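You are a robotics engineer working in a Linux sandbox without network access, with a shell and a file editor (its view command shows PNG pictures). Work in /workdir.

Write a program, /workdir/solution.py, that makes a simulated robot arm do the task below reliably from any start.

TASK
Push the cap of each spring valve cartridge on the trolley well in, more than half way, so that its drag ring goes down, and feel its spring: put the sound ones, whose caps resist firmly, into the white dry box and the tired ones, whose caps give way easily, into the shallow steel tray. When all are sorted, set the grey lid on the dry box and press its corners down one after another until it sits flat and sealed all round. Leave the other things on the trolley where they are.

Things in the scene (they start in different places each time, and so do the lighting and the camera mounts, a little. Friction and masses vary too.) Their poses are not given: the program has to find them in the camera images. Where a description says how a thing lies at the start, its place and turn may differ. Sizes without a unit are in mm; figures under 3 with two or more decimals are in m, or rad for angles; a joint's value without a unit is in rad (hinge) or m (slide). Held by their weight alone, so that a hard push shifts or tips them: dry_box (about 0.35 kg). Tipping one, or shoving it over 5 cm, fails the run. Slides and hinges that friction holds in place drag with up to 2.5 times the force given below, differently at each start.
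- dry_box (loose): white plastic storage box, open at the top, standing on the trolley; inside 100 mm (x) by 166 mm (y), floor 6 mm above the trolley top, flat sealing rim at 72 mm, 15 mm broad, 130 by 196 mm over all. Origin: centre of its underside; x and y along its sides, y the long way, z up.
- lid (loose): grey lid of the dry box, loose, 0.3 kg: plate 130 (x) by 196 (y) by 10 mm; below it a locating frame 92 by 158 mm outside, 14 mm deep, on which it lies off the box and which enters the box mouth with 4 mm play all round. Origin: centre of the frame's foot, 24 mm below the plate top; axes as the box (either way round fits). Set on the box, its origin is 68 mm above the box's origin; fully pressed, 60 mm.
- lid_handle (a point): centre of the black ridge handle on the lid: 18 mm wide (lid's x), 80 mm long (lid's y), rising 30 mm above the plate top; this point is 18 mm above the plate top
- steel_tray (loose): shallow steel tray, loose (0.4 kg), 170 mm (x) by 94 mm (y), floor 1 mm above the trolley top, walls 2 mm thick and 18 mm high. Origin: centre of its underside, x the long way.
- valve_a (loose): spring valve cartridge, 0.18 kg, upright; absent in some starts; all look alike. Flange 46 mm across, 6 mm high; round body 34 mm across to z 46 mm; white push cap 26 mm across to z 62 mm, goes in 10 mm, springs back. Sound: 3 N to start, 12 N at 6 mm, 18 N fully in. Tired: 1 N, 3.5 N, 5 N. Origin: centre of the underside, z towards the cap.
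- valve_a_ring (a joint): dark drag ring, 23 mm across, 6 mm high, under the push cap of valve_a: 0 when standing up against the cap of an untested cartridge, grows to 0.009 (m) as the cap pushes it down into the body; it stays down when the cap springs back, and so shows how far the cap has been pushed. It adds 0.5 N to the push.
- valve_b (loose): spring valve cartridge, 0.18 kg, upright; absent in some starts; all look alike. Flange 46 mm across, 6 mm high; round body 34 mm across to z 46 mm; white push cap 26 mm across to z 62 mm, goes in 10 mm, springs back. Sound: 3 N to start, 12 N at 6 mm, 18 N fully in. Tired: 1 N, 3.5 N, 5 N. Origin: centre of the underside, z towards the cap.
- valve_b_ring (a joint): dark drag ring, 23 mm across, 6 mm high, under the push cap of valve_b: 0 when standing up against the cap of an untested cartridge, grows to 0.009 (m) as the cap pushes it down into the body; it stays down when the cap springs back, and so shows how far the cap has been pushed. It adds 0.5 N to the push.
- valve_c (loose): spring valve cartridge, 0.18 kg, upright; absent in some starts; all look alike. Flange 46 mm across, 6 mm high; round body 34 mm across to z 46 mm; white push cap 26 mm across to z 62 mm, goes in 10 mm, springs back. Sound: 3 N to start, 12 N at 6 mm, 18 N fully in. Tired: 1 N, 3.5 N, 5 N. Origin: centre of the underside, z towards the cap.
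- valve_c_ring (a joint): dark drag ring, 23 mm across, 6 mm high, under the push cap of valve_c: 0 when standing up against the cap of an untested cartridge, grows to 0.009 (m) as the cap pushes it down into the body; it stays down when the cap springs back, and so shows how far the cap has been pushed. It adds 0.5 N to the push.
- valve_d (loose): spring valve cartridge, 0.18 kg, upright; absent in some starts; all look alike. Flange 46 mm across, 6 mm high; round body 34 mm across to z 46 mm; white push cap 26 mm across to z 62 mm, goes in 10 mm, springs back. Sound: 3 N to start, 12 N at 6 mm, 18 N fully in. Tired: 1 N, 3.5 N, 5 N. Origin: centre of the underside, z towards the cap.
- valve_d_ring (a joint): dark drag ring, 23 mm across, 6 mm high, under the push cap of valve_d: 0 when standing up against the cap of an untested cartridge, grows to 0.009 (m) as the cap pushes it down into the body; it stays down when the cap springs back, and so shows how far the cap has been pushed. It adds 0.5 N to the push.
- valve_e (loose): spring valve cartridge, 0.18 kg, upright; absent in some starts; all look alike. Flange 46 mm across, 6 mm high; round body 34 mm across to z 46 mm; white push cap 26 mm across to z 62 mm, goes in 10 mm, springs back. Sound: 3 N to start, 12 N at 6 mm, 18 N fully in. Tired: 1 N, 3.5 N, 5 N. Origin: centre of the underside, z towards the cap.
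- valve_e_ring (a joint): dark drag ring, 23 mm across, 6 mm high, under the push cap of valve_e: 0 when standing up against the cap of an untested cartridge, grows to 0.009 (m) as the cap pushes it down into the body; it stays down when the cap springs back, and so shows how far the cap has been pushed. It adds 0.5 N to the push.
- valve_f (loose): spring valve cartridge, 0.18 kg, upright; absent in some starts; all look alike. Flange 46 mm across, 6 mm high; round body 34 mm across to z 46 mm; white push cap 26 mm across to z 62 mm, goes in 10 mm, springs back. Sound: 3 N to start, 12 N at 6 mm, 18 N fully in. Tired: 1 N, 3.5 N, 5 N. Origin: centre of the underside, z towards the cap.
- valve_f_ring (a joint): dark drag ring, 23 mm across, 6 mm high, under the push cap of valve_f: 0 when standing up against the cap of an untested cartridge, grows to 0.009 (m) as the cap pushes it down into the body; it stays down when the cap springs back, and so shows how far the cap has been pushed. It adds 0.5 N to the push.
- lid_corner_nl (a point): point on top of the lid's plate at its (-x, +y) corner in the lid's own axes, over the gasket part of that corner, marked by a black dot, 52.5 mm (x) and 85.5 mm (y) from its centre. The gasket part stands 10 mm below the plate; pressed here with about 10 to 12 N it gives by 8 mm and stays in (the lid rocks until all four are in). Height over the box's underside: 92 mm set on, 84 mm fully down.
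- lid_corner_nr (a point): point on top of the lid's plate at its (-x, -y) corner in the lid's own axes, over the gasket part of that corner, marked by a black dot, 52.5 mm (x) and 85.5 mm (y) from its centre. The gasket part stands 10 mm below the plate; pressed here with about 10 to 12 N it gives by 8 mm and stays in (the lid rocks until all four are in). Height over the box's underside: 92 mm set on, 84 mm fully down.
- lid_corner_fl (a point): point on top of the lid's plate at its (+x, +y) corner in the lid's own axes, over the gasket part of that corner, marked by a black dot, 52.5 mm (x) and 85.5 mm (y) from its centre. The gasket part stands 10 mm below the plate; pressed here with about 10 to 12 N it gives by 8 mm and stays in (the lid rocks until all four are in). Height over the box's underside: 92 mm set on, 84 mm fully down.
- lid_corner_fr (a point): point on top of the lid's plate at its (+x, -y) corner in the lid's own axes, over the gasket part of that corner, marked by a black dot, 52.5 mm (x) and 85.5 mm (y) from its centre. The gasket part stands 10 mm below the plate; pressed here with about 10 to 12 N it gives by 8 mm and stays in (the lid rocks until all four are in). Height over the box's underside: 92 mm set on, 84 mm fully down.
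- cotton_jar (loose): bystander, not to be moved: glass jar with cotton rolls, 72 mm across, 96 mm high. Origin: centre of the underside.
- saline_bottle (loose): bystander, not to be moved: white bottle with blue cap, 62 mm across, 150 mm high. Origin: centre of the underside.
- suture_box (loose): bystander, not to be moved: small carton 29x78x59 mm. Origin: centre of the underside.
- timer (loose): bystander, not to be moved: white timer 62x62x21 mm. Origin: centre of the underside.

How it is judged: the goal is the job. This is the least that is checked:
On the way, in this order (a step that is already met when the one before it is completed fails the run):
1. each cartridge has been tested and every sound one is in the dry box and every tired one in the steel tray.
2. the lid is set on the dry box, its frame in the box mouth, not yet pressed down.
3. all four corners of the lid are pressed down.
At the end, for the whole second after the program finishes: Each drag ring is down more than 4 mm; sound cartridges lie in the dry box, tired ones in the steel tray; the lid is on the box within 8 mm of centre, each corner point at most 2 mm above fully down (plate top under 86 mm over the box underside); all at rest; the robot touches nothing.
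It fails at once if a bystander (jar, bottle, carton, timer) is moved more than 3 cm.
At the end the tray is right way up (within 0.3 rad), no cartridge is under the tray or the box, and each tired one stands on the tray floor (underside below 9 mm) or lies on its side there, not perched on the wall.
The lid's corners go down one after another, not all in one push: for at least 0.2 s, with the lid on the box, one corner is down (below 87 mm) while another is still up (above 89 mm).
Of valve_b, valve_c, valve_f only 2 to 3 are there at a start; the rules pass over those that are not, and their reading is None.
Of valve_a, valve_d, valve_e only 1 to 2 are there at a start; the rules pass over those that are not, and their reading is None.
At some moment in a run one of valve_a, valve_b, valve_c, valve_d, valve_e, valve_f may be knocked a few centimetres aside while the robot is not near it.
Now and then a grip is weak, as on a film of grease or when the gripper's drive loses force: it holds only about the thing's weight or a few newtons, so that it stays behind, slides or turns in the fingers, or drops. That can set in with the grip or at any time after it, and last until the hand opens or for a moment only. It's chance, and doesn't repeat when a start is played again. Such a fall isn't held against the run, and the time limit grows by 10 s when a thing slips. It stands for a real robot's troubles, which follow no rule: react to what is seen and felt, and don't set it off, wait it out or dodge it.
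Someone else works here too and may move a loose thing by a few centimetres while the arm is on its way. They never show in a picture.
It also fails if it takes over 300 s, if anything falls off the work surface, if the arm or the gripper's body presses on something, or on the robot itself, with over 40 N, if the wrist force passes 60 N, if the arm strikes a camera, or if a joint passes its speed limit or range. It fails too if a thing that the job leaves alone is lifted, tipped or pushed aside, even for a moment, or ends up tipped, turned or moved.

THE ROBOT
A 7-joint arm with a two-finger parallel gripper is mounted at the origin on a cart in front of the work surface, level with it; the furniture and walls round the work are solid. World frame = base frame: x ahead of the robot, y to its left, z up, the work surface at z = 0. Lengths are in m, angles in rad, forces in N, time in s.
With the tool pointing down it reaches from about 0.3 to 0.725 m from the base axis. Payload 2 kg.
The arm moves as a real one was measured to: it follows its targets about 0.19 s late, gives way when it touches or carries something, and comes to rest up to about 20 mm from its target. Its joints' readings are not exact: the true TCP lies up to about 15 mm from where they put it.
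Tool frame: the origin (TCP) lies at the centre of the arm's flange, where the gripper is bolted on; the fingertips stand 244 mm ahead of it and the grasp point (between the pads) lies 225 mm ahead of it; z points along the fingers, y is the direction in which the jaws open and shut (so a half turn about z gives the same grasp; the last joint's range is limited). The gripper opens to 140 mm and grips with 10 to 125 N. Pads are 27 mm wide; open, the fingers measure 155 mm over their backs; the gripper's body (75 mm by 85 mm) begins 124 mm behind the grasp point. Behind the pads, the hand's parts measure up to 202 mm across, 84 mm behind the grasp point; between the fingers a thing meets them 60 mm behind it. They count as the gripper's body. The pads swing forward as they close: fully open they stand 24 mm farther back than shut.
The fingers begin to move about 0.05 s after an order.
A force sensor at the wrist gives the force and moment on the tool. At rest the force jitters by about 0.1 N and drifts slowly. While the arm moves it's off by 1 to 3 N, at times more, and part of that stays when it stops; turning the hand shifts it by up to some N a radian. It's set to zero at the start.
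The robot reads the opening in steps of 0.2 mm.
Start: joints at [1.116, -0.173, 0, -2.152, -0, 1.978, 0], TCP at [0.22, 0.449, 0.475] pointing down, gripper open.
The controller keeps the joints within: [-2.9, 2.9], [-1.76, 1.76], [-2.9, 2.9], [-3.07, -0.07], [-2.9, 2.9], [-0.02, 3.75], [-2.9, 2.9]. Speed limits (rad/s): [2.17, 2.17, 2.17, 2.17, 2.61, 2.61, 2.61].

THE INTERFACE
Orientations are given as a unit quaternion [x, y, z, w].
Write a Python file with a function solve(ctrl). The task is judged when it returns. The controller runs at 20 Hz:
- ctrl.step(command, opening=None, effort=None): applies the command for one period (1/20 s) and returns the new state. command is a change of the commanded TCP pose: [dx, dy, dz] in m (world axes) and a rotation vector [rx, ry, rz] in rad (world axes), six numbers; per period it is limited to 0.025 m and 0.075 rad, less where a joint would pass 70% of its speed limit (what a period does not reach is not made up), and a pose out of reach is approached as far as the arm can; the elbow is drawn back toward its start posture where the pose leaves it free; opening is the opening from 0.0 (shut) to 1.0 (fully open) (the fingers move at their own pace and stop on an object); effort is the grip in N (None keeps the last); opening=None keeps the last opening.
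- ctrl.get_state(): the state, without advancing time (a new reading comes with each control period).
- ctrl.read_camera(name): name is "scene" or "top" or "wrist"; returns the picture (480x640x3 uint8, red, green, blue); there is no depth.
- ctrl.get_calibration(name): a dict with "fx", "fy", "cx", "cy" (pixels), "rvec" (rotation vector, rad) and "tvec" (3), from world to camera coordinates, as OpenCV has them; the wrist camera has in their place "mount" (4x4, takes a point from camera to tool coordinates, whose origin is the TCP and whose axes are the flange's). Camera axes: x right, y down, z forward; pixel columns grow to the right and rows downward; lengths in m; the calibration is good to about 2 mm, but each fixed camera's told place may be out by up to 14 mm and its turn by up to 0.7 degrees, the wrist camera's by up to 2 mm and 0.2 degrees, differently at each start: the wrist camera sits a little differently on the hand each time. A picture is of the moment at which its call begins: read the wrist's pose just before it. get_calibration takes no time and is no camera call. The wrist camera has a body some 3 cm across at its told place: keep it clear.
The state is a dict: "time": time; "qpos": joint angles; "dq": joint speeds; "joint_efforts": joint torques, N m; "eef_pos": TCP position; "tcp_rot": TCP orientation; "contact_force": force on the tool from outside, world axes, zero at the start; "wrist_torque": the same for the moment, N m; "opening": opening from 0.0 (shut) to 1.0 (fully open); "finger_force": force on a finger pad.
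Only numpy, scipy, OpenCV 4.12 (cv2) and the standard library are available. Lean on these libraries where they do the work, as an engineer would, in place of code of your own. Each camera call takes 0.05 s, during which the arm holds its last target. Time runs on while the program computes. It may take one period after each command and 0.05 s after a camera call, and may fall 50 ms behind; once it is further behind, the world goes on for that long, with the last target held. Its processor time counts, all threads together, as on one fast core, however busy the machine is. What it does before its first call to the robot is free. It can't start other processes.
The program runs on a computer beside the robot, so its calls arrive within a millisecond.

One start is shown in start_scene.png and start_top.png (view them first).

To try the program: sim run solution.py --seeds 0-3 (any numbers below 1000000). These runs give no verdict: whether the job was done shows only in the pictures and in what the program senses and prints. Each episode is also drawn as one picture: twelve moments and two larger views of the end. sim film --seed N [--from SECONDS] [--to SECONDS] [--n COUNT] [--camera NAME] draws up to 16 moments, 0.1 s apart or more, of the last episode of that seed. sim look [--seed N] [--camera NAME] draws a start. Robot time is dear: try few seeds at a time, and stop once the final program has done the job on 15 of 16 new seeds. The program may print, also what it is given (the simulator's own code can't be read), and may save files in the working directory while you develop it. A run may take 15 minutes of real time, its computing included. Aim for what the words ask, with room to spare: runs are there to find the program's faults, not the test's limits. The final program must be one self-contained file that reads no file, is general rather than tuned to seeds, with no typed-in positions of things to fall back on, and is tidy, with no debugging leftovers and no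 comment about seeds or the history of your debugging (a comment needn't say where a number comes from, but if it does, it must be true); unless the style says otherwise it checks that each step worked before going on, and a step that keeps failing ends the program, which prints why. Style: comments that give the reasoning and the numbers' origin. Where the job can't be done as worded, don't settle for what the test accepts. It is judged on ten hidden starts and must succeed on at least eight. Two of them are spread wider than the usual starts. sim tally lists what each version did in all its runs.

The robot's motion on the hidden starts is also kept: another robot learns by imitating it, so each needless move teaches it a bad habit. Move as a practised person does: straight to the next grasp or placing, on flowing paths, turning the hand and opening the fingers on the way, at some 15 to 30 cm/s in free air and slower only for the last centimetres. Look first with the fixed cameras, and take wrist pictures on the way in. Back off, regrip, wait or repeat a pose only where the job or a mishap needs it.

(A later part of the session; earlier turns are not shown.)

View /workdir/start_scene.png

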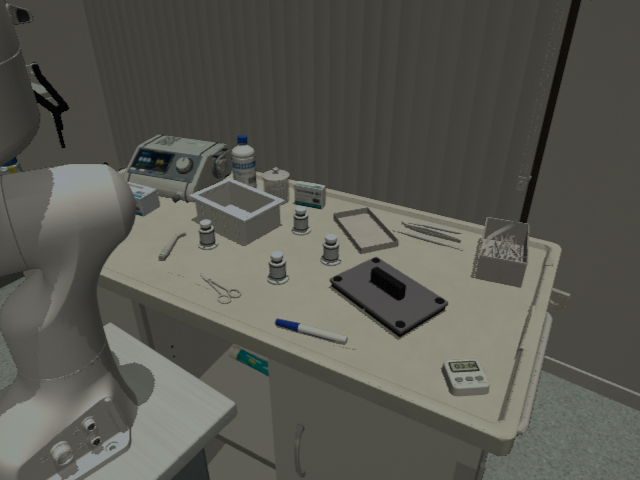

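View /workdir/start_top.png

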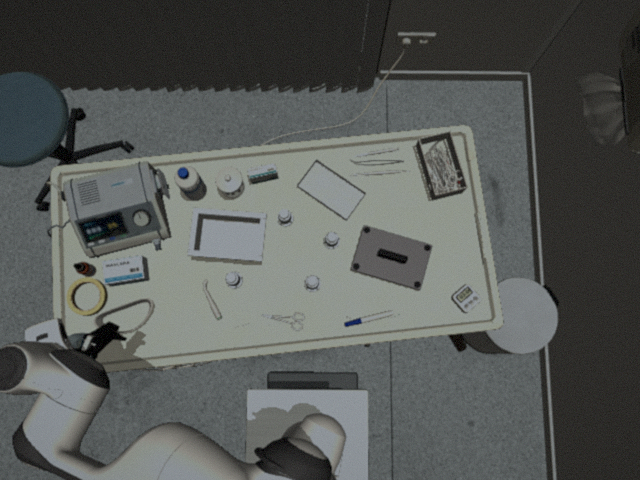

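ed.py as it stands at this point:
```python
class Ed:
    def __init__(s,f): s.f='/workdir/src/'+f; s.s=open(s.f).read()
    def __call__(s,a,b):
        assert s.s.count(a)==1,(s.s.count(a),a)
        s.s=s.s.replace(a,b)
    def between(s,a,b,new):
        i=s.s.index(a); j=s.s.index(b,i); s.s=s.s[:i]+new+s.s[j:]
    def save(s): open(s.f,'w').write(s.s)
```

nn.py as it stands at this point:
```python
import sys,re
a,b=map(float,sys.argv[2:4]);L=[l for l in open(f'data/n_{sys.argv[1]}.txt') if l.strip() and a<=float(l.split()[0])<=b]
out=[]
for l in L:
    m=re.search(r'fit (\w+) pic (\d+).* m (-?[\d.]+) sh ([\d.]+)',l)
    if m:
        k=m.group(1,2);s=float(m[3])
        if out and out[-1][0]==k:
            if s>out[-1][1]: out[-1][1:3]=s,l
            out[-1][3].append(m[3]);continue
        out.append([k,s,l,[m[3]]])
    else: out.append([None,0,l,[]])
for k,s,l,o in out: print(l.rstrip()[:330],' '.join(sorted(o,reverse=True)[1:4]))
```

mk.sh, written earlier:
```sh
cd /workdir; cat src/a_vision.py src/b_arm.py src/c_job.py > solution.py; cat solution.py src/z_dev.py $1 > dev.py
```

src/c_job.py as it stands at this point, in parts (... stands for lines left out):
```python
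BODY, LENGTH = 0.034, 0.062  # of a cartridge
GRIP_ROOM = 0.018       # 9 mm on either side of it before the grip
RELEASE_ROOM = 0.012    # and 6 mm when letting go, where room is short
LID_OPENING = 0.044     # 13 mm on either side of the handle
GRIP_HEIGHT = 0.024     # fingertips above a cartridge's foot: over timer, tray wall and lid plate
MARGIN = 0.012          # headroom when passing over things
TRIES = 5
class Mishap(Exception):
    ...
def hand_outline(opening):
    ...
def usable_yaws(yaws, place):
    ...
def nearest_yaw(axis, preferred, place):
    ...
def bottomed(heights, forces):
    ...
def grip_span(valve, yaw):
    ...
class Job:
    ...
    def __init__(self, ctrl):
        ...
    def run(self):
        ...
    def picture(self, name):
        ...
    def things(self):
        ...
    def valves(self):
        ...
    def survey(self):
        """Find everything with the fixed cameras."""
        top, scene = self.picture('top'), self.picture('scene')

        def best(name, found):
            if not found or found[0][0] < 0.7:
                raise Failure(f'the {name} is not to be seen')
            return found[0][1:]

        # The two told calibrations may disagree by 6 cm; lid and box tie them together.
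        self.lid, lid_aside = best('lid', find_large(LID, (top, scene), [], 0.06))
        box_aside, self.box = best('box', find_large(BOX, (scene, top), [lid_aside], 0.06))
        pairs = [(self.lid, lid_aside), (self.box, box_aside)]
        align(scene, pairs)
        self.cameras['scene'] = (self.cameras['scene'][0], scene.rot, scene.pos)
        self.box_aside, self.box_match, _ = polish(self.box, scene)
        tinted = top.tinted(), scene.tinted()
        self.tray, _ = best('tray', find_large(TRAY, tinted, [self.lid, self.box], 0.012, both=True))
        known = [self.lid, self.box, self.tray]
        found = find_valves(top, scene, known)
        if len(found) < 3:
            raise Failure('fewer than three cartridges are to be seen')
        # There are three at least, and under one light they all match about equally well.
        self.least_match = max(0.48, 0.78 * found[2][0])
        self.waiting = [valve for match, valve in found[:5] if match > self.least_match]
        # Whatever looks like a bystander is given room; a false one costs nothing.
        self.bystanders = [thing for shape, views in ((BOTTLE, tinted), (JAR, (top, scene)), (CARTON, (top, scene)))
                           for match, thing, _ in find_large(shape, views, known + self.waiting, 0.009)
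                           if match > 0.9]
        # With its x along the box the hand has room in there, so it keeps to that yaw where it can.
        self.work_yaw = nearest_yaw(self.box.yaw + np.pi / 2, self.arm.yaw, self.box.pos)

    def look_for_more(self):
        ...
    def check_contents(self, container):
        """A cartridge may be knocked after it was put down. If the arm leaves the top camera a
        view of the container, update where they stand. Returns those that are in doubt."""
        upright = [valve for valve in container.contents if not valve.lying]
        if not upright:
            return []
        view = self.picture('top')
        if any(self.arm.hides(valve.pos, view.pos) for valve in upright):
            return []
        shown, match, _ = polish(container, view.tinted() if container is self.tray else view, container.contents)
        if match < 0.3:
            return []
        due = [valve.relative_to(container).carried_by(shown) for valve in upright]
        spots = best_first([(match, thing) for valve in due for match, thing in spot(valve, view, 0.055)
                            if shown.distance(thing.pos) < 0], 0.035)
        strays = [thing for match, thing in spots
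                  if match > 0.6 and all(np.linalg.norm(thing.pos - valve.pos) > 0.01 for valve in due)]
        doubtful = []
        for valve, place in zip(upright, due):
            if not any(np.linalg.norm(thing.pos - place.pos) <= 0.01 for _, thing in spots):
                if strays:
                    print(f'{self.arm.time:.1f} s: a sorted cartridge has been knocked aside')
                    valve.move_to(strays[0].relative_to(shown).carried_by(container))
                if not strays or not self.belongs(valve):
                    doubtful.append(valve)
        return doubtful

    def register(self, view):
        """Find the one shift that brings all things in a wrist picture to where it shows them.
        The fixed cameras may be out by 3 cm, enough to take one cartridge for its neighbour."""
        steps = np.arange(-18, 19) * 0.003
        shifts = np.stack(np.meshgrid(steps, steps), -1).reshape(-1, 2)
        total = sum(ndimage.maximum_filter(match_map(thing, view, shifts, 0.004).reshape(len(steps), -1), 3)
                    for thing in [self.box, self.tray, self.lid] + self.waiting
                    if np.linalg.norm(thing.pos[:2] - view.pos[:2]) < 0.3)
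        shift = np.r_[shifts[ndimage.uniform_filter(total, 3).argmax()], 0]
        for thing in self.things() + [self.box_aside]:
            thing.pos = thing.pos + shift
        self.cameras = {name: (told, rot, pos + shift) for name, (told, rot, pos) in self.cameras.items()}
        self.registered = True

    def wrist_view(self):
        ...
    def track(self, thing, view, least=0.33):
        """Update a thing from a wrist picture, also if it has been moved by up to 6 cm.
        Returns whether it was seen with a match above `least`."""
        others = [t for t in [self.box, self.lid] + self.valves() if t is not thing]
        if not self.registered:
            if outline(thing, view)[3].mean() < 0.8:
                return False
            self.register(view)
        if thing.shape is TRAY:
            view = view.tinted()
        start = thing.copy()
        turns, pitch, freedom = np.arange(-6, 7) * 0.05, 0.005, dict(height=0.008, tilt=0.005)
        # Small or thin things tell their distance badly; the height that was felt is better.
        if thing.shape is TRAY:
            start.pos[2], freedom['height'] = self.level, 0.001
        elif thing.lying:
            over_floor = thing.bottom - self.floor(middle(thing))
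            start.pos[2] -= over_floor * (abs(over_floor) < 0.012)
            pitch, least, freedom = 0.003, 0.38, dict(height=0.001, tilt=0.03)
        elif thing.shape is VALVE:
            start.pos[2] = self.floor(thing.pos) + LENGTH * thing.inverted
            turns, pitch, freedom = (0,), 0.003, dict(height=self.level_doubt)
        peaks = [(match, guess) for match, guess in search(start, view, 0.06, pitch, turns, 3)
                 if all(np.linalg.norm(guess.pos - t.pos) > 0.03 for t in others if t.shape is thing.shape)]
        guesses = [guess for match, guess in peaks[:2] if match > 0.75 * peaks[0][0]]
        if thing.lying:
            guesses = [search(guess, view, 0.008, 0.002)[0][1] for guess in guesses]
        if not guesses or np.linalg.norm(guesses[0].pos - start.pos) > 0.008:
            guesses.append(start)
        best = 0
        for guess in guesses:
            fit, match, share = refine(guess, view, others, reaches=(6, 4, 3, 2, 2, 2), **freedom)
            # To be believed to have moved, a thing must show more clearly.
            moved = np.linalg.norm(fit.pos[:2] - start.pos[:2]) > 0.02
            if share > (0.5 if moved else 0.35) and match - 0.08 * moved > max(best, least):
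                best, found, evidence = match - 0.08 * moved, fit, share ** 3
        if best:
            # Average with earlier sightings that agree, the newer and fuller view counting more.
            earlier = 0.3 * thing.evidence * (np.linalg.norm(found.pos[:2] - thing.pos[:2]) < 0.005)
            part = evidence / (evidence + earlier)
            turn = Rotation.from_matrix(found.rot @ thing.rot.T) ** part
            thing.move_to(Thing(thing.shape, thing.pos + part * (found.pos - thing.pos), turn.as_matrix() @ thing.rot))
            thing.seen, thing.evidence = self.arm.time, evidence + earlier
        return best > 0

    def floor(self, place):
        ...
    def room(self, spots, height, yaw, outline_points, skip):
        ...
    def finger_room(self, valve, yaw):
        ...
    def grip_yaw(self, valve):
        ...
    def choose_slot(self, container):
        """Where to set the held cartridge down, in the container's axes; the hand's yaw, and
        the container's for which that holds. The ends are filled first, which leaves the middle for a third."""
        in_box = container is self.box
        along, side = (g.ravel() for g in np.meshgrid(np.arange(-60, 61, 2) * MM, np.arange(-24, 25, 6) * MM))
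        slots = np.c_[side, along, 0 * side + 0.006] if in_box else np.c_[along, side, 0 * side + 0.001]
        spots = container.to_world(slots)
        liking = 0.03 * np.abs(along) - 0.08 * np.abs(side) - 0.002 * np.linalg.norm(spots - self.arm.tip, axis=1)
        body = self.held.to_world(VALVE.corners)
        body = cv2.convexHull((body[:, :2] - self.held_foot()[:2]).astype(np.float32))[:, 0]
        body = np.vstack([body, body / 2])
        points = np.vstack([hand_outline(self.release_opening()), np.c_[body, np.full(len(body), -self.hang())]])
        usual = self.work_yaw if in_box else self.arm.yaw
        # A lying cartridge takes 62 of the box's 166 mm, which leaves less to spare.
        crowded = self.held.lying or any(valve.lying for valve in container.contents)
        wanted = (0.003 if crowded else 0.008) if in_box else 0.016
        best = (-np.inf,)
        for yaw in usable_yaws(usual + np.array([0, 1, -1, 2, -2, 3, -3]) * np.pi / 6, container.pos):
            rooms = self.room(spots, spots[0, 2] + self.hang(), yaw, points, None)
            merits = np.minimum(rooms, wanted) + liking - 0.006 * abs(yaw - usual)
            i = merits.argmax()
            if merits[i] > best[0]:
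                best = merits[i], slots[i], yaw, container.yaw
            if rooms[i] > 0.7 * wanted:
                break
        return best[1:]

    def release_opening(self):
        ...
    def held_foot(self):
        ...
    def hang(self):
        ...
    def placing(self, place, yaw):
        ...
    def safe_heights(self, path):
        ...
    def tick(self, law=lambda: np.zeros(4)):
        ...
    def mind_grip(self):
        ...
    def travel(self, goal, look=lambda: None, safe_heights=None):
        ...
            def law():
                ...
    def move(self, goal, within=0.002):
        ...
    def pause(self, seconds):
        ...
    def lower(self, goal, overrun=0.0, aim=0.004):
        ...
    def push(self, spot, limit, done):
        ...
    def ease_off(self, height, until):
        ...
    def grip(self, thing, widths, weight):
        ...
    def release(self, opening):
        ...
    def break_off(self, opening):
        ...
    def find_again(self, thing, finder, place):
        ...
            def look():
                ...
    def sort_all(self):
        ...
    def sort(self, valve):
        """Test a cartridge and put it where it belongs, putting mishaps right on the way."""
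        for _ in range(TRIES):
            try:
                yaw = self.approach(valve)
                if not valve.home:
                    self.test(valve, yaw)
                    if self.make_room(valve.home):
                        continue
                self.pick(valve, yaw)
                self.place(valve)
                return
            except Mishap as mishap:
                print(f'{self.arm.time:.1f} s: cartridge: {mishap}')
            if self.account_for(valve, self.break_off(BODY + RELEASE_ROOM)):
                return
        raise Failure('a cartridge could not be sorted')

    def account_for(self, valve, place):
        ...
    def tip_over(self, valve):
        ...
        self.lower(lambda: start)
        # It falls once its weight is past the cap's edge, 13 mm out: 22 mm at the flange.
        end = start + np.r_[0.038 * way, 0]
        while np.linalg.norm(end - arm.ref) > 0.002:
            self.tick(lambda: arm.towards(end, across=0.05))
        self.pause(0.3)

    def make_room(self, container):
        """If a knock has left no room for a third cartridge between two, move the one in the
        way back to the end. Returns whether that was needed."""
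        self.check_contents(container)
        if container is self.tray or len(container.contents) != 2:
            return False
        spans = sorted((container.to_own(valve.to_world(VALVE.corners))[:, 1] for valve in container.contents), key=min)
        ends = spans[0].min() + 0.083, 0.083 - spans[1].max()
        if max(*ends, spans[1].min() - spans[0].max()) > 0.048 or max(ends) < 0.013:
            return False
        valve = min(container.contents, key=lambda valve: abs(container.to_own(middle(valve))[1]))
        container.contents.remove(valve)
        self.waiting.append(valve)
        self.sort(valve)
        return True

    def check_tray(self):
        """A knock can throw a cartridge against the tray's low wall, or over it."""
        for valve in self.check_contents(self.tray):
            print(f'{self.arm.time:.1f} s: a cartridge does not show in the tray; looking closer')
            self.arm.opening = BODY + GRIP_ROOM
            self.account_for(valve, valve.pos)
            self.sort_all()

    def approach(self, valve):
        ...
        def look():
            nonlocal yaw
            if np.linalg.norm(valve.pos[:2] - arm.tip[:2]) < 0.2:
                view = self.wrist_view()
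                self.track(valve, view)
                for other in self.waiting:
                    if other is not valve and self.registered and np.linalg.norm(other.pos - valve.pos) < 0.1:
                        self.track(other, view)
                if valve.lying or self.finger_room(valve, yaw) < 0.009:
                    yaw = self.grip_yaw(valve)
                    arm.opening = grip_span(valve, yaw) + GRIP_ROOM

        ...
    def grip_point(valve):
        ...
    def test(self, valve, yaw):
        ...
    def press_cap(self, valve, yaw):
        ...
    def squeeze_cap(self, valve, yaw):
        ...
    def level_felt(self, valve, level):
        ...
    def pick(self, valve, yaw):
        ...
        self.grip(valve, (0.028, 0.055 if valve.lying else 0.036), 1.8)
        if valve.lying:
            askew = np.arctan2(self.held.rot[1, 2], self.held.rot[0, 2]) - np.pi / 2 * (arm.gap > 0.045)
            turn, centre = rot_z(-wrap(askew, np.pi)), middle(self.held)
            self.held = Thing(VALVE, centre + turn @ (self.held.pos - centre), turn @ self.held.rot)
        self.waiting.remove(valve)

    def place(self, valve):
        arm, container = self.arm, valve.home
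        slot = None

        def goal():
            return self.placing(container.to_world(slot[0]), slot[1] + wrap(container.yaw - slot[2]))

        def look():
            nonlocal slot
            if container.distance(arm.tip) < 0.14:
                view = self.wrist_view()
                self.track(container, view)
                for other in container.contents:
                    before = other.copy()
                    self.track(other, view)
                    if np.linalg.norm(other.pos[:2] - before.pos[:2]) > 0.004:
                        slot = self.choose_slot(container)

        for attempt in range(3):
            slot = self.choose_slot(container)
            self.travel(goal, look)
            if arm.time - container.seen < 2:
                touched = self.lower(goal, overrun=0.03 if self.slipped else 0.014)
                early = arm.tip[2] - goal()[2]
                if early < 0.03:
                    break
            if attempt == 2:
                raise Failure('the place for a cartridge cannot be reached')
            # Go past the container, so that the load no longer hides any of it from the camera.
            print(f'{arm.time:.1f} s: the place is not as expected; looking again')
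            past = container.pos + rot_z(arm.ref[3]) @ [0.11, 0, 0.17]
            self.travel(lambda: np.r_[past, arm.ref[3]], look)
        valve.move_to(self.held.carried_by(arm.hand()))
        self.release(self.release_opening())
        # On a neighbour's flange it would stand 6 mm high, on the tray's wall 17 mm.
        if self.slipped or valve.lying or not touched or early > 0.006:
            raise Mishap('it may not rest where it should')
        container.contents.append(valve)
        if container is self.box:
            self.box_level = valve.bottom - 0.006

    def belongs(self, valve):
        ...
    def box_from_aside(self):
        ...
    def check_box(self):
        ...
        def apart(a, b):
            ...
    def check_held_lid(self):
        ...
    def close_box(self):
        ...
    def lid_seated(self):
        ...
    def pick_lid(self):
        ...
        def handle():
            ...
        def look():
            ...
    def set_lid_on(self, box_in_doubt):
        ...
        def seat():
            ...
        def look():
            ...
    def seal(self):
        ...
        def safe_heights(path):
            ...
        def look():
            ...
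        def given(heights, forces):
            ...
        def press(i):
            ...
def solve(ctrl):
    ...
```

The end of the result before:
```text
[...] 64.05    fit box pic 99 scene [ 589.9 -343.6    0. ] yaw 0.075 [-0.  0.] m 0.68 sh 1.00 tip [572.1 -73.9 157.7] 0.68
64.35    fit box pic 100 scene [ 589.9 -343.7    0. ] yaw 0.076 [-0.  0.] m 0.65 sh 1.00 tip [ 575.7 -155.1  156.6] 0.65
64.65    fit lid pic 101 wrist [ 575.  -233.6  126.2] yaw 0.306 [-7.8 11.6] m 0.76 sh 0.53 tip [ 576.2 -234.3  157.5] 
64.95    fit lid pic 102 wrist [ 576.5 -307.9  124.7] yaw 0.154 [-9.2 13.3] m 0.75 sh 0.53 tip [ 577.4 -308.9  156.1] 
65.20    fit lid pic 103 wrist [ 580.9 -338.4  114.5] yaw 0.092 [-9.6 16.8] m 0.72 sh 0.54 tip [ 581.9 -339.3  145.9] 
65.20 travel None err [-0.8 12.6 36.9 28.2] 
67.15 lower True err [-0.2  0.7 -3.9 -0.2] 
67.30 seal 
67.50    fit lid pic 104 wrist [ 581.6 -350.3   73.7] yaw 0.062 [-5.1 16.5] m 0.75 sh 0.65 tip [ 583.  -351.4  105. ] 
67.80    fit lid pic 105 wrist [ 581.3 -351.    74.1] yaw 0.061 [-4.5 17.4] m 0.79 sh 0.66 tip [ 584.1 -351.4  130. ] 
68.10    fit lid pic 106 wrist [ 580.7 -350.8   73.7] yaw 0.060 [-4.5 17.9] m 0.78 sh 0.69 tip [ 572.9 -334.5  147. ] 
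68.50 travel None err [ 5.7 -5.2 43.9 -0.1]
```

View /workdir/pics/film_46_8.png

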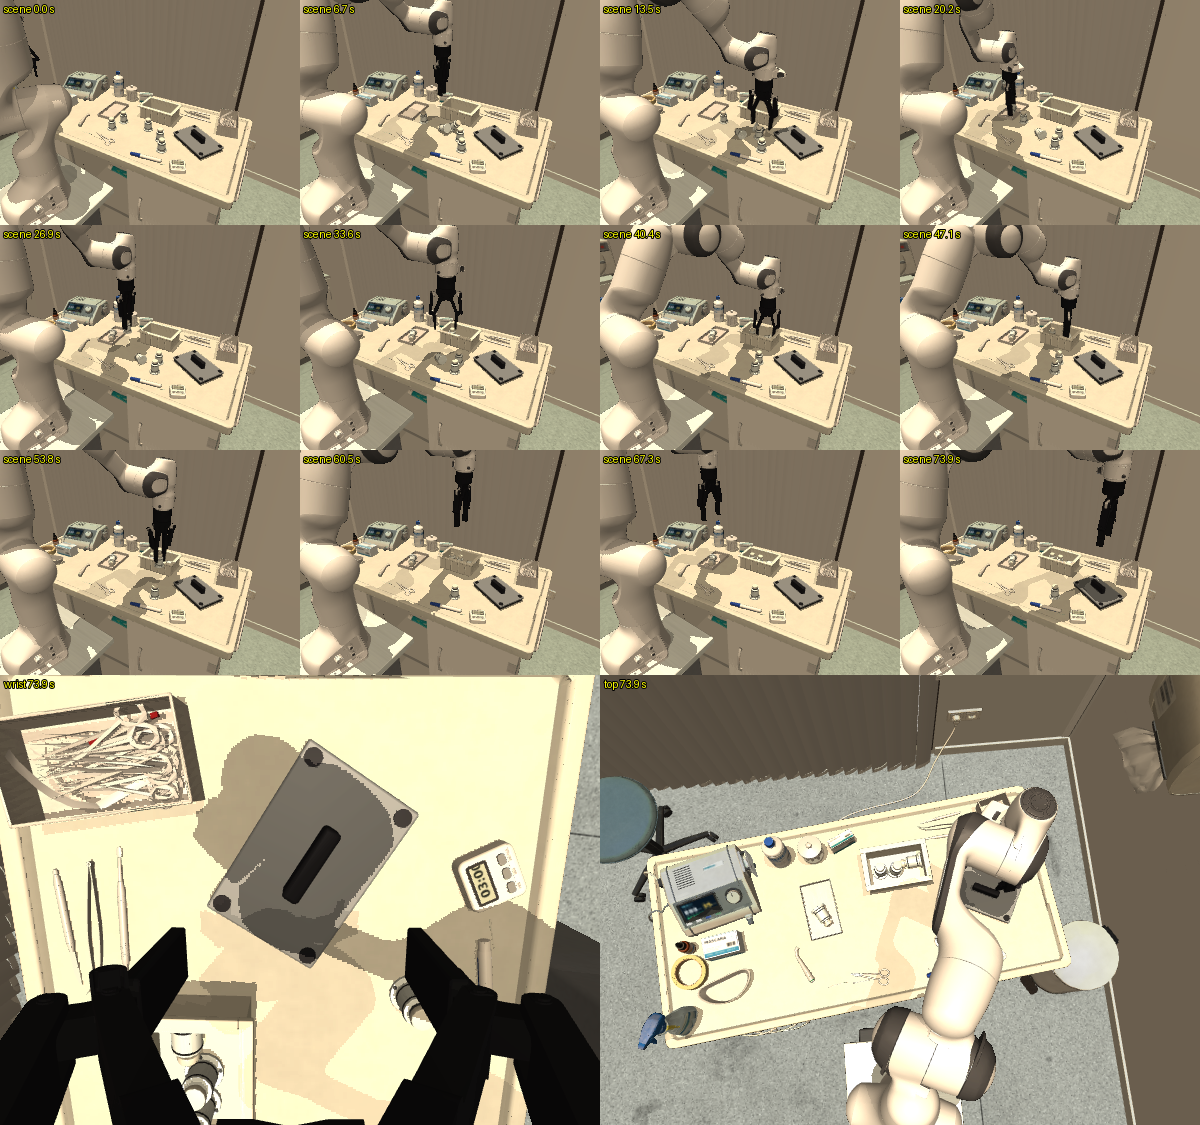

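```bash
cd /workdir; cat > e8.py <<'E'
from ed import Ed
e=Ed('a_vision.py')
e("tilt=0.15 if valve.lying else 0.01,\n                                         reaches=(5, 4, 3, 2, 2, 2))","tilt=0.15 if valve.lying else 0.05,\n                                         reaches=(5, 4, 3, 2, 2, 2))")
e.save()
e=Ed('c_job.py')
e("def track(self, thing, view, least=0.33):","def track(self, thing, view, least=0.33, tilt=0.0):")
e("dict(height=self.level_doubt)","dict(height=self.level_doubt, tilt=tilt)")
e("self.track(valve, self.wrist_view(), least=0.45)","self.track(valve, self.wrist_view(), least=0.42, tilt=0.05)")
e("""                        if not self.track(thing, self.wrist_view()):""","""                        if not self.track(thing, self.wrist_view(), tilt=0.02):""")
e("""        # On a neighbour's flange it would stand 6 mm high, on the tray's wall 17 mm.
        if self.slipped or valve.lying or not touched or early > 0.006:""","""        # On a neighbour's flange it stands 6 mm high, which does no harm; on the tray's wall, 17 mm.
        if self.slipped or valve.lying or not touched or early > 0.009:""")
e("""        if container is self.box:
            self.box_level""","""        if container is self.box and early < 0.004:
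            self.box_level""")
e.save()
E
python3 e8.py; sh mk.sh; sim run dev.py --seeds 10-13
```

```text
seed 10: ran (44.76 s, 0.81 s of it while the program computed)
  peaks (forces smoothed over 0.04 s; joint_speed as a share of its limit): {'wrist_N': 29.8, 'joint_speed': 0.53}; upsets: ['valve_d knocked at 17.9 s']
  printed:
    4.5 s: 11.7 N half way in: sound
    11.7 s: 3.9 N half way in: tired
    18.1 s: 11.3 N half way in: sound
    22.1 s: a sorted cartridge has been knocked aside
    42.7 s: sealed; the corners stopped within 1.3 mm of one height
    tag 29563
seed 11: ran (51.63 s, 0.88 s of it while the program computed)
  peaks (forces smoothed over 0.04 s; joint_speed as a share of its limit): {'wrist_N': 29.57, 'joint_speed': 0.64}; upsets: ['valve_e knocked at 25.6 s']
  printed:
    4.4 s: 11.5 N half way in: sound
    11.8 s: 11.5 N half way in: sound
    19.7 s: 4.0 N half way in: tired
    28.1 s: 3.6 N half way in: tired
    29.4 s: the grip is weak; gripping harder
    32.1 s: cartridge: it may not rest where it should
    32.7 s: found it upright, in its place
    49.5 s: sealed; the corners stopped within 1.5 mm of one height
    tag bfb6d
seed 12: ran (48.46 s, 0.86 s of it while the program computed)
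  peaks (forces smoothed over 0.04 s; joint_speed as a share of its limit): {'wrist_N': 29.95, 'joint_speed': 0.4}; upsets: ['valve_c knocked at 24.2 s']
  printed:
    4.7 s: 11.7 N half way in: sound
    11.7 s: 4.0 N half way in: tired
    18.0 s: 10.9 N half way in: sound
    26.1 s: 2.9 N half way in: tired
    46.4 s: sealed; the corners stopped within 1.4 mm of one height
    tag d6317
seed 13: ran (44.21 s, 0.86 s of it while the program computed)
  peaks (forces smoothed over 0.04 s; joint_speed as a share of its limit): {'wrist_N': 29.25, 'joint_speed': 0.55}; upsets: ['valve_b was moved 32 mm at 1.7 s']
  printed:
    4.2 s: 11.2 N half way in: sound
    11.9 s: 3.6 N half way in: tired
    14.9 s: the grip is weak; gripping harder
    15.4 s: cartridge: it may not rest where it should
    15.9 s: found it upright, in its place
    18.1 s: 4.0 N half way in: tired
    24.5 s: 11.4 N half way in: sound
    32.9 s: 11.9 N half way in: sound
    32.9 s: a sorted cartridge has been knocked aside
    32.9 s: a sorted cartridge has been knocked aside
    37.0 s: the place is not as expected; looking again
    39.9 s: the place is not as expected; looking again
    STOP the place for a cartridge cannot be reached
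    tag b85c9
seed 10 drawn, picture: /workdir/pics/film_50_10.png
seed 11 drawn, picture: /workdir/pics/film_50_11.png
seed 12 drawn, picture: /workdir/pics/film_50_12.png
seed 13 drawn, picture: /workdir/pics/film_50_13.png
4 run
```

```bash
cd /workdir; python3 nn.py b85c9 4.5 8 | cut -c1-150;echo; python3 nn.py b85c9 24 40 | cut -c1-150; python3 nn.py 29563 21 23 | cut -c1-150; grep -h -B1 'spot pic' data/n_{bfb6d,d6317,29563}.txt | cut -c1-150
```

View /workdir/pics/film_50_13.png

```text
5.01 lower False err [-1.3  0.2 -1.   0.5] 
5.21 grip gap 31.2 [ -0.2   0.2 266.5] 
5.21 place 
5.21 choose_slot (array([  0., -50.,   6.]), np.float64(1.498571114269593)) 
6.91    fit box pic 6 wrist [ 566.8 -336.1    8.4] yaw 3.074 [-2.9  0.4] m 0.30 sh 0.34 tip [ 491.9 -163.7  143.3] 0.23 0.01
7.21    fit box pic 7 wrist [ 564.1 -357.     7.6] yaw 3.055 [-6.3  4.8] m 0.93 sh 0.57 tip [ 519.1 -233.2  142.9] 0.05
7.51    fit box pic 8 wrist [ 563.6 -357.2    8.6] yaw 3.052 [-7.9  9.8] m 0.87 sh 0.77 tip [ 545.5 -295.7  139. ] 
7.56 travel None err [-13.1   5.5  97.2   6.9] 

24.01 push [ 532.6  -43.    71.1 1498.6] 95.5/0.0 91.8/0.3 89.8/-0.0 87.8/0.1 85.5/0.3 82.9/0.3 79.8/-0.2 76.4/0.2 72.9/0.2 69.4/2.3 66.9/6.5 65.8/7.8
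24.51 check_contents 
24.56    fit box pic 35 top [ 554.2 -348.8    8.5] yaw 3.063 [-7.9  9.2] m 0.28 sh 1.00 tip [534.5 -43.6  70.3] 
24.56 pick 
25.36 lower False err [ 1.2 -0.   3.   1.5] 
25.56 grip gap 31.0 [ -0.   -1.9 268. ] 
25.56 place 
25.56 choose_slot (array([ 0., 52.,  6.]), np.float64(1.498571114269593)) 
26.51    fit box pic 36 wrist [ 563.8 -356.7    9.7] yaw 3.051 [-8.8  9.4] m 0.34 sh 0.31 tip [ 537.3 -141.8  144.5] 0.26 0.24
26.51    fit valve pic 36 wrist [ 567.6 -306.3   14.6] yaw -0.012 [3.7 1. ] m 0.73 sh 0.41 tip [ 537.3 -141.8  144.5] 
26.81    fit box pic 37 wrist [ 563.7 -357.7    9.6] yaw 3.051 [-9.7 10.9] m 0.93 sh 0.53 tip [ 544.4 -213.7  146.9] 0.53
26.81    fit valve pic 37 wrist [ 567.  -306.6   14.3] yaw -0.013 [2.8 1.8] m 0.44 sh 1.00 tip [ 544.4 -213.7  146.9] 
27.11    fit box pic 38 wrist [ 563.5 -358.6    8.9] yaw 3.050 [-9.2 15.3] m 0.87 sh 0.78 tip [ 549.1 -295.9  150.6] 
27.11    fit valve pic 38 wrist [ 566.3 -307.4   17.1] yaw -0.014 [2.3 6.1] m 0.64 sh 0.85 tip [ 549.1 -295.9  150.6] 
27.41    fit box pic 39 wrist [ 563.5 -358.3    7.7] yaw 3.050 [-9.4 15.9] m 0.85 sh 0.55 tip [ 554.3 -369.   147.8] 0.36
27.41    fit valve pic 39 wrist [ 625.2 -361.5   14.3] yaw -0.014 [2.2 6.8] m 0.09 sh 0.40 tip [ 554.3 -369.   147.8] 0.00
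27.66    fit box pic 40 wrist [ 563.4 -358.1    7.1] yaw 3.052 [-8.  17.1] m 0.52 sh 0.51 tip [ 559.9 -398.9  137.7] 0.52 0.37
27.66    fit valve pic 40 wrist [ 566.4 -308.    15.1] yaw -0.013 [2.9 8. ] m 0.49 sh 0.69 tip [ 559.9 -398.9  137.7] 
27.66 travel None err [-0.7 11.1 99.3 -1.1] 
28.66 lower True err [1.6 0.  0.8 1.6] 
28.76 approach 
28.76 grip_yaw 1.498571114269593 
30.46    fit valve pic 41 wrist [508.3  52.2   7.5] yaw -0.000 [-0. -0.] m 0.80 sh 0.17 tip [ 523.9 -138.7  105.6] 0.12 0.07
30.76    fit valve pic 42 wrist [507.5  54.1   8.3] yaw 0.000 [-0.  0.] m 0.63 sh 1.00 tip [510.3 -64.  102.2] 0.02
31.06    fit valve pic 43 wrist [507.4  56.1   8.4] yaw 0.000 [-0.  0.] m 0.52 sh 1.00 tip [502.5   7.6 103.3] 
31.36    fit valve pic 44 wrist [507.3  57.4   7.3] yaw 0.000 [-0.  0.] m 0.41 sh 1.00 tip [503.7  43.1  92.6] 
31.41 travel None err [-3.5 -8.8 56.6  0.4] 
32.41 push [ 507.4   56.9   69.6 1498.6] 88.2/0.0 86.5/-0.1 85.2/0.2 83.8/0.3 82.3/0.2 80.5/0.5 78.4/0.4 76.0/0.1 73.5/0.2 70.7/0.4 67.9/5.3 66.1/7.7 
32.91 check_contents 
32.96    fit box pic 45 top [ 554.4 -349.     7.6] yaw 3.061 [-8.7 16.2] m 0.30 sh 0.97 tip [506.9  57.3  69.8] 
32.96 spot pic 45 [(0.82, [-3.0, -27.0])] 
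32.96 spot pic 45 [(0.62, [-1.0, -27.0])] 
32.96 pick 
33.76 lower False err [-0.3 -0.4  2.7 -0.1] 
33.96 grip gap 31.0 [  0.2  -0.9 268.6] 
33.96 place 
33.96 choose_slot (array([ 0., 52.,  6.]), np.float64(1.498571114269593)) 
35.41    fit box pic 46 wrist [ 564.1 -357.5    9.9] yaw 3.051 [-9.2 16.4] m 0.22 sh 0.30 tip [ 526.9 -132.8  148.5] 0.06
35.41    fit valve pic 46 wrist [ 563.2 -300.3   13.4] yaw -0.013 [2.9 8. ] m 0.55 sh 0.26 tip [ 526.9 -132.8  148.5] 0.55 0.16 0.16
35.71    fit box pic 47 wrist [ 564.1 -357.8    9.1] yaw 3.051 [-13.3  14.4] m 0.94 sh 0.51 tip [ 534.  -207.9  150.4] 0.62
35.71    fit valve pic 47 wrist [ 536.2 -282.9   14.1] yaw -0.013 [-0.2  6.7] m 0.14 sh 0.75 tip [ 534.  -207.9  150.4] 0.14 0.08 0.08
36.01    fit box pic 48 wrist [ 563.5 -359.1    9.5] yaw 3.051 [-10.5  16. ] m 0.87 sh 0.72 tip [ 542.  -288.1  150.3] 
36.01    fit valve pic 48 wrist [ 625.5 -381.9   15.2] yaw -0.014 [0.8 7.6] m 0.15 sh 0.24 tip [ 542.  -288.1  150.3] 0.15 0.01 0.01
36.31    fit box pic 49 wrist [ 563.6 -358.4    7.6] yaw 3.050 [-10.1  17.2] m 0.84 sh 0.55 tip [ 550.5 -363.1  149.7] 0.45
36.31    fit valve pic 49 wrist [ 574.3 -367.4   14.3] yaw -0.014 [1.1 8.3] m 0.10 sh 0.66 tip [ 550.5 -363.1  149.7] 0.10 0.06 0.06
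36.61    fit box pic 50 wrist [ 563.5 -358.2    7.1] yaw 3.052 [-9.7 18.6] m 0.49 sh 0.54 tip [ 557.6 -401.4  138. ] 0.49 0.35
36.61    fit valve pic 50 wrist [ 502.5 -395.2   13.5] yaw -0.013 [1.6 9.6] m 0.10 sh 0.52 tip [ 557.6 -401.4  138. ] 0.10 0.00 0.00
36.61 travel None err [-2.1  8.9 98.9 -1.3] 
37.01 lower True err [ 0.9 -0.3 58.7  0.8] 
37.21    fit box pic 51 wrist [ 563.9 -357.6    7.6] yaw 3.051 [-9.1 17.8] m 0.38 sh 0.40 tip [ 561.3 -410.8   94.6] 0.22 0.16
37.21    fit valve pic 51 wrist [ 538.4 -276.6   13.6] yaw -0.013 [1.9 9.6] m 0.24 sh 0.21 tip [ 561.3 -410.8   94.6] 0.24 0.00 0.00
37.51    fit box pic 52 wrist [ 563.4 -358.4    7.1] yaw 3.051 [-8.  19.1] m 0.45 sh 0.51 tip [ 561.2 -406.7  133.9] 0.39 0.31
37.51    fit valve pic 52 wrist [ 502.5 -389.9   13.2] yaw -0.014 [ 3.1 10.5] m 0.02 sh 0.46 tip [ 561.2 -406.7  133.9] 0.02 0.00 0.00
37.81    fit box pic 53 wrist [ 563.1 -358.7    7.6] yaw 3.049 [-7.5 19.3] m 0.86 sh 0.56 tip [ 573.1 -366.5  174.8] 0.49
37.81    fit valve pic 53 wrist [ 502.5 -353.2   13.5] yaw -0.015 [ 3.8 10.8] m 0.13 sh 0.54 tip [ 573.1 -366.5  174.8] 0.13 0.00 0.00
38.11    fit box pic 54 wrist [ 562.8 -360.1    9.5] yaw 3.048 [-9.1 20.7] m 0.85 sh 0.80 tip [ 575.9 -280.3  188. ] 
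38.11    fit valve pic 54 wrist [ 565.5 -307.4   14.8] yaw -0.016 [ 2.5 12.2] m 0.48 sh 0.65 tip [ 575.9 -280.3  188. ] 0.00
38.11 choose_slot (array([ 0., 52.,  6.]), np.float64(1.498571114269593)) 
38.11    fit valve pic 54 wrist [ 590.9 -391.1   15.3] yaw -0.016 [ 2.5 12.2] m 0.10 sh 0.98 tip [ 575.9 -280.3  188. ] 0.06 -0.00
38.36    fit box pic 55 wrist [ 563.2 -359.     9.2] yaw 3.050 [-10.4  19.9] m 0.93 sh 0.70 tip [ 570.9 -259.5  184.9] 0.53
38.36    fit valve pic 55 wrist [ 566.1 -306.2   14.7] yaw -0.015 [ 1.6 11.7] m 0.26 sh 0.77 tip [ 570.9 -259.5  184.9] 0.15 0.10 0.08
38.36 travel None err [ -0.6 -10.8   7.4   1. ] 
38.36 choose_slot (array([ 0., 52.,  6.]), np.float64(1.498571114269593)) 
38.56    fit box pic 56 wrist [ 563.1 -359.     9. ] yaw 3.049 [-10.7  18.7] m 0.94 sh 0.68 tip [ 571.6 -253.5  181. ] 0.63
38.56    fit valve pic 56 wrist [ 565.5 -306.2   14.5] yaw -0.016 [ 1.  10.8] m 0.33 sh 0.76 tip [ 571.6 -253.5  181. ] 0.10 0.07 0.06
38.86    fit box pic 57 wrist [ 563.  -359.8    8.8] yaw 3.049 [-10.   23.2] m 0.87 sh 0.84 tip [ 566.6 -291.5  180.3] 
38.86    fit valve pic 57 wrist [ 565.9 -307.6   15.3] yaw -0.015 [ 1.4 14.1] m 0.49 sh 0.58 tip [ 566.6 -291.5  180.3] 0.08 0.05 0.04
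39.16    fit box pic 58 wrist [ 563.4 -358.9    7.8] yaw 3.051 [-8.8 22.3] m 0.85 sh 0.52 tip [ 557.1 -374.6  158.2] 0.39
39.16    fit valve pic 58 wrist [ 627.3 -364.8   14.4] yaw -0.015 [ 1.9 14. ] m 0.14 sh 0.37 tip [ 557.1 -374.6  158.2] 0.13 0.07 0.00
39.41    fit box pic 59 wrist [ 563.4 -358.8    7.3] yaw 3.051 [-7.9 22.4] m 0.52 sh 0.52 tip [ 558.9 -398.3  139.6] 0.36
39.41    fit valve pic 59 wrist [ 566.4 -307.9   13.8] yaw -0.014 [ 2.9 14.1] m 0.44 sh 0.49 tip [ 558.9 -398.3  139.6] 0.25 0.04 0.00
39.41 travel None err [ -0.5  12.7 100.   -2. ] 
39.86 lower True err [ 0.2 -1.2 51.7  0.5] 
21.01    fit box pic 28 wrist [ 591.4 -322.6    5.2] yaw 3.018 [-15.8  18.1] m 0.57 sh 0.54 tip [ 573.2 -354.5  140.6] 0.32
21.01    fit valve pic 28 wrist [ 599.2 -270.1   11.8] yaw -0.009 [-1.2  8. ] m 0.31 sh 0.38 tip [ 573.2 -354.5  140.6] 0.00
21.16    fit box pic 29 wrist [ 591.2 -322.6    5.3] yaw 3.018 [-14.3  19.8] m 0.58 sh 0.49 tip [ 582.2 -366.4  132.3] 0.17
21.16    fit valve pic 29 wrist [ 599.5 -271.6   11.9] yaw -0.009 [-0.1  9.6] m 0.48 sh 0.71 tip [ 582.2 -366.4  132.3] 
21.16 travel None err [-4.1  8.4 96.5  0.5] 
21.96 lower True err [ 1.3 -0.7  2.8  2.6] 
22.16    fit valve pic 31 scene [703.5 -35.9  -0. ] yaw 0.000 [-0. -0.] m -0.02 sh 0.56 tip [ 588.9 -375.8   38.7] 
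22.16 valves [(0.36, [713.0, -45.0])] 
22.16 check_contents 
22.21    fit tray pic 32 top [650.2  23.3   8.6] yaw 1.638 [-0.6  3.6] m 0.62 sh 1.00 tip [ 588.9 -375.8   38.7] 
22.21 spot pic 32 [(0.5, [56.0, -26.0]), (0.66, [23.0, -3.0])] 
22.21 pick_lid 
28.13    fit tray pic 43 top [498.6 266.6   9.8] yaw 2.052 [ 0.2 -0.1] m 0.36 sh 1.00 tip [446.9 -89.5  70.1]
28.13 spot pic 43 [(0.64, [-0.0, 3.0])]
--
50.13    fit tray pic 70 top [498.5 268.1   7.3] yaw 2.056 [-0.9  0.8] m 0.40 sh 1.00 tip [ 667.4 -114.5  148.6]
50.13 spot pic 70 [(0.64, [-0.0, 3.0])]
50.13 spot pic 70 [(0.66, [3.0, 0.0])]
--
18.01    fit box pic 24 top [ 541.7 -336.2    8.2] yaw 3.034 [-8.5  4.4] m 0.44 sh 1.00 tip [622.4 118.5  71.3]
18.01 spot pic 24 [(0.74, [-0.0, 3.0])]
--
26.11    fit tray pic 33 top [684.3  24.6   8.8] yaw 1.892 [-2.2  1. ] m 0.75 sh 1.00 tip [ 436.3 -153.2   70. ]
26.11 spot pic 33 [(0.69, [3.0, -3.0])]
--
47.01    fit tray pic 58 top [684.8  24.6   7.3] yaw 1.894 [-4.8 -0.3] m 0.75 sh 1.00 tip [ 578.9 -432.6  149.7]
47.01 spot pic 58 [(0.65, [3.0, -3.0])]
47.01 spot pic 58 [(0.68, [3.0, -3.0])]
--
18.11    fit box pic 24 top [ 596.  -311.2    7.6] yaw 3.022 [-13.    8.8] m 0.58 sh 1.00 tip [422.6 -80.2  69.4]
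18.11 spot pic 24 [(0.71, [-0.0, -3.0])]
--
22.21    fit tray pic 32 top [650.2  23.3   8.6] yaw 1.638 [-0.6  3.6] m 0.62 sh 1.00 tip [ 588.9 -375.8   38.7]
22.21 spot pic 32 [(0.5, [56.0, -26.0]), (0.66, [23.0, -3.0])]
--
43.31    fit tray pic 55 top [650.1  23.3   8.6] yaw 1.637 [-0.6  3.6] m 0.64 sh 0.97 tip [ 631.1 -409.7  150.8]
43.31 spot pic 55 [(0.5, [34.0, -23.0]), (0.65, [0.0, 0.0])]
```

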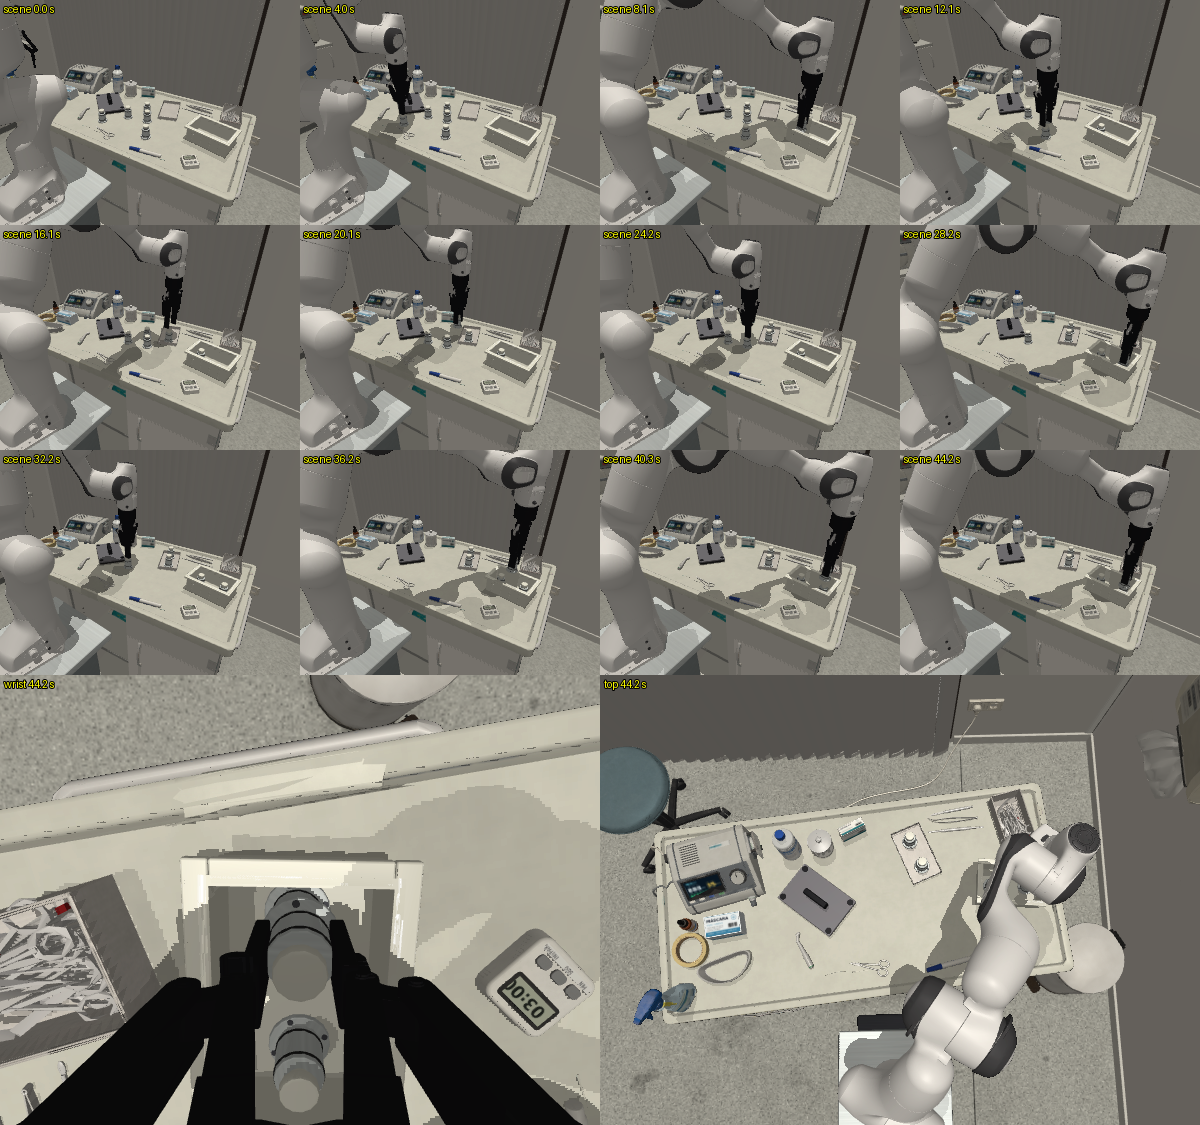

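```bash
cd /workdir; cat > e9.py <<'E'
from ed import Ed
e=Ed('c_job.py')
e("""        known = [self.lid, self.box, self.tray]
""","""        # Kept as the top camera saw them, and how well, to compare its later pictures with.
        self.from_top = {thing: refine(thing, view)[:2] for thing, view in ((self.box, top), (self.tray, tinted[0]))}
        known = [self.lid, self.box, self.tray]
""")
e("for thing in self.things() + [self.box_aside]:","for thing in self.things() + [self.box_aside] + [thing for thing, _ in self.from_top.values()]:")
e("""        shown, match, _ = polish(container, view.tinted() if container is self.tray else view, container.contents)
        if match < 0.3:
            return []
""","""        edges = view.tinted() if container is self.tray else view
        first, first_match = self.from_top[container]
        guesses = first, search(first, edges, 0.05, 0.003, np.arange(-6, 7) * 0.05)[0][1]
        shown, match, _ = max((refine(guess, edges) for guess in guesses), key=lambda fit: fit[1])
        if match < 0.7 * first_match:
            return []
""")
e.between("        strays = [thing for match","        return doubtful",'''        strays = [thing for match, thing in spots
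                  if match > 0.58 and all(np.linalg.norm(thing.pos - place.pos) > 0.01 for place in due)]
        doubtful = []
        for valve, place in zip(upright, due):
            if all(np.linalg.norm(thing.pos - place.pos) > 0.01 for _, thing in spots):
                near = [thing for thing in strays if np.linalg.norm(thing.pos - place.pos) < 0.06]
                if near:
                    print(f'{self.arm.time:.1f} s: a sorted cartridge has been knocked aside')
                    strays.remove(near[0])
                    valve.move_to(near[0].relative_to(shown).carried_by(container))
                if not near or not self.belongs(valve):
                    doubtful.append(valve)
''')
e('''    def track(self, thing, view, least=0.33, tilt=0.0):
        """Update a thing from a wrist picture, also if it has been moved by up to 6 cm.''','''    def track(self, thing, view, least=0.33, tilt=0.0, span=0.06):
        """Update a thing from a wrist picture, also if it has been moved by up to `span`.''')
e("search(start, view, 0.06, pitch, turns, 3)\n                 if all(np.linalg.norm(guess.pos - t.pos) > 0.03 for t in others if t.shape is thing.shape)]",
  "search(start, view, span, pitch, turns, 4)\n                 if all(np.linalg.norm(guess.pos - t.pos) > 0.03 for t in others if t.shape is thing.shape)]")
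e("""        the container's for which that holds. The ends are filled first, which leaves the middle for a third.""","""        the container's for which that holds; and the room there. The ends are filled first,
        which leaves the middle for a third.""")
e("best = merits[i], slots[i], yaw, container.yaw","best = merits[i], slots[i], yaw, container.yaw, rooms[i]")
e("""                    self.test(valve, yaw)
                    if self.make_room(valve.home):
                        continue
                self.pick(valve, yaw)
                self.place(valve)
                return
""","""                    self.test(valve, yaw)
                    self.check_contents(valve.home)
                if valve.home is self.box and self.box.distance(valve.pos) > 0 and self.in_the_way():
                    self.make_room()
                    continue
                self.pick(valve, yaw)
                if self.place(valve):
                    return
                self.put_back(valve, yaw)
                continue
""")
e.between("    def make_room(self","    def check_tray(",'''    def in_the_way(self):
        """If a knock has left no room in the box for a third cartridge, the one that is to blame."""
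        box = self.box
        if len(box.contents) != 2:
            return None
        first, second = sorted((box.to_own(valve.to_world(VALVE.corners))[:, 1] for valve in box.contents), key=min)
        ends = first.min() + 0.083, 0.083 - second.max()
        if max(*ends, second.min() - first.max()) > 0.048 or max(ends) < 0.013:
            return None
        return min(box.contents, key=lambda valve: abs(box.to_own(middle(valve))[1]))

    def make_room(self):
        """Move the cartridge that is in the way back to its end of the box."""
        print(f'{self.arm.time:.1f} s: making room in the box')
        valve = self.in_the_way()
        self.box.contents.remove(valve)
        self.waiting.append(valve)
        self.sort(valve)

    def put_back(self, valve, yaw):
        goal = np.r_[self.grip_point(valve), yaw]
        self.travel(lambda: goal)
        self.lower(lambda: goal, overrun=0.014)
        self.release(self.release_opening())
        self.waiting.append(valve)

''')
e("""    def place(self, valve):
        arm,""",'''    def place(self, valve):
        """Set the held cartridge down in its container. Returns False if room must be made first."""
        arm,''')
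e("""                    self.track(other, view)
                    if np.linalg.norm(other.pos[:2] - before.pos[:2]) > 0.004:""","""                    self.track(other, view, span=0.12 if attempt else 0.06)
                    if np.linalg.norm(other.pos[:2] - before.pos[:2]) > 0.004:""")
e("""            self.travel(goal, look)
            if arm.time - container.seen < 2:""","""            self.travel(goal, look)
            if container is self.box and slot[3] < -0.002 and self.in_the_way():
                return False
            if arm.time - container.seen < 2:""")
e("""            self.box_level = valve.bottom - 0.006
""","""            self.box_level = valve.bottom - 0.006
        return True
""")
e.save()
E
python3 e9.py; sh mk.sh; grep survey data/n_b85c9.txt | cut -c1-100; sim run dev.py --seeds 13-16
```

```text
0.91 survey ('box', [577.0, -339.0]) ('tray', [688.0, -66.0]) ('lid', [548.0, 233.0]) ('bottle', [71
seed 13: ran (61.48 s, 1.68 s of it while the program computed)
  peaks (forces smoothed over 0.04 s; joint_speed as a share of its limit): {'wrist_N': 29.22, 'joint_speed': 0.54}; upsets: ['valve_b was moved 32 mm at 1.7 s', 'valve_b knocked at 59.9 s']
  printed:
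    4.2 s: 11.5 N half way in: sound
    12.0 s: 3.7 N half way in: tired
    18.2 s: 3.7 N half way in: tired
    24.5 s: 11.0 N half way in: sound
    32.9 s: 11.5 N half way in: sound
    41.8 s: the grip is weak; gripping harder
    42.0 s: lid: it slipped from the fingers
    59.3 s: sealed; the corners stopped within 1.9 mm of one height
    tag b85c9
seed 14: ran (52.91 s, 1.76 s of it while the program computed)
  peaks (forces smoothed over 0.04 s; joint_speed as a share of its limit): {'wrist_N': 29.86, 'joint_speed': 0.55}
  printed:
    3.9 s: 11.3 N half way in: sound
    10.7 s: 11.4 N half way in: sound
    17.6 s: 4.0 N half way in: tired
    24.4 s: 11.3 N half way in: sound
    32.7 s: the grip is weak; gripping harder
    32.9 s: lid: it slipped from the fingers
    50.7 s: sealed; the corners stopped within 2.3 mm of one height
    tag 5b8d5
seed 15: ran (49.38 s, 0.93 s of it while the program computed)
  peaks (forces smoothed over 0.04 s; joint_speed as a share of its limit): {'wrist_N': 31.34, 'joint_speed': 0.65}; upsets: ['valve_d knocked at 37.6 s']
  printed:
    4.6 s: 11.7 N half way in: sound
    11.8 s: 3.4 N half way in: tired
    18.9 s: 4.2 N half way in: tired
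    27.3 s: 11.3 N half way in: sound
    47.3 s: sealed; the corners stopped within 1.2 mm of one height
    47.9 s: a sorted cartridge has been knocked aside
    tag 58e0e
seed 16: ran (57.38 s, 0.93 s of it while the program computed)
  peaks (forces smoothed over 0.04 s; joint_speed as a share of its limit): {'wrist_N': 30.68, 'joint_speed': 0.56}; upsets: ['valve_b was moved 20 mm at 2.8 s']
  printed:
    4.6 s: 11.6 N half way in: sound
    12.2 s: 3.3 N half way in: tired
    19.5 s: 4.0 N half way in: tired
    26.7 s: 11.4 N half way in: sound
    34.5 s: 11.3 N half way in: sound
    55.2 s: sealed; the corners stopped within 1.8 mm of one height
    tag a248a
seed 13 drawn, picture: /workdir/pics/film_54_13.png
seed 14 drawn, picture: /workdir/pics/film_54_14.png
seed 15 drawn, picture: /workdir/pics/film_54_15.png
seed 16 drawn, picture: /workdir/pics/film_54_16.png
4 run
```

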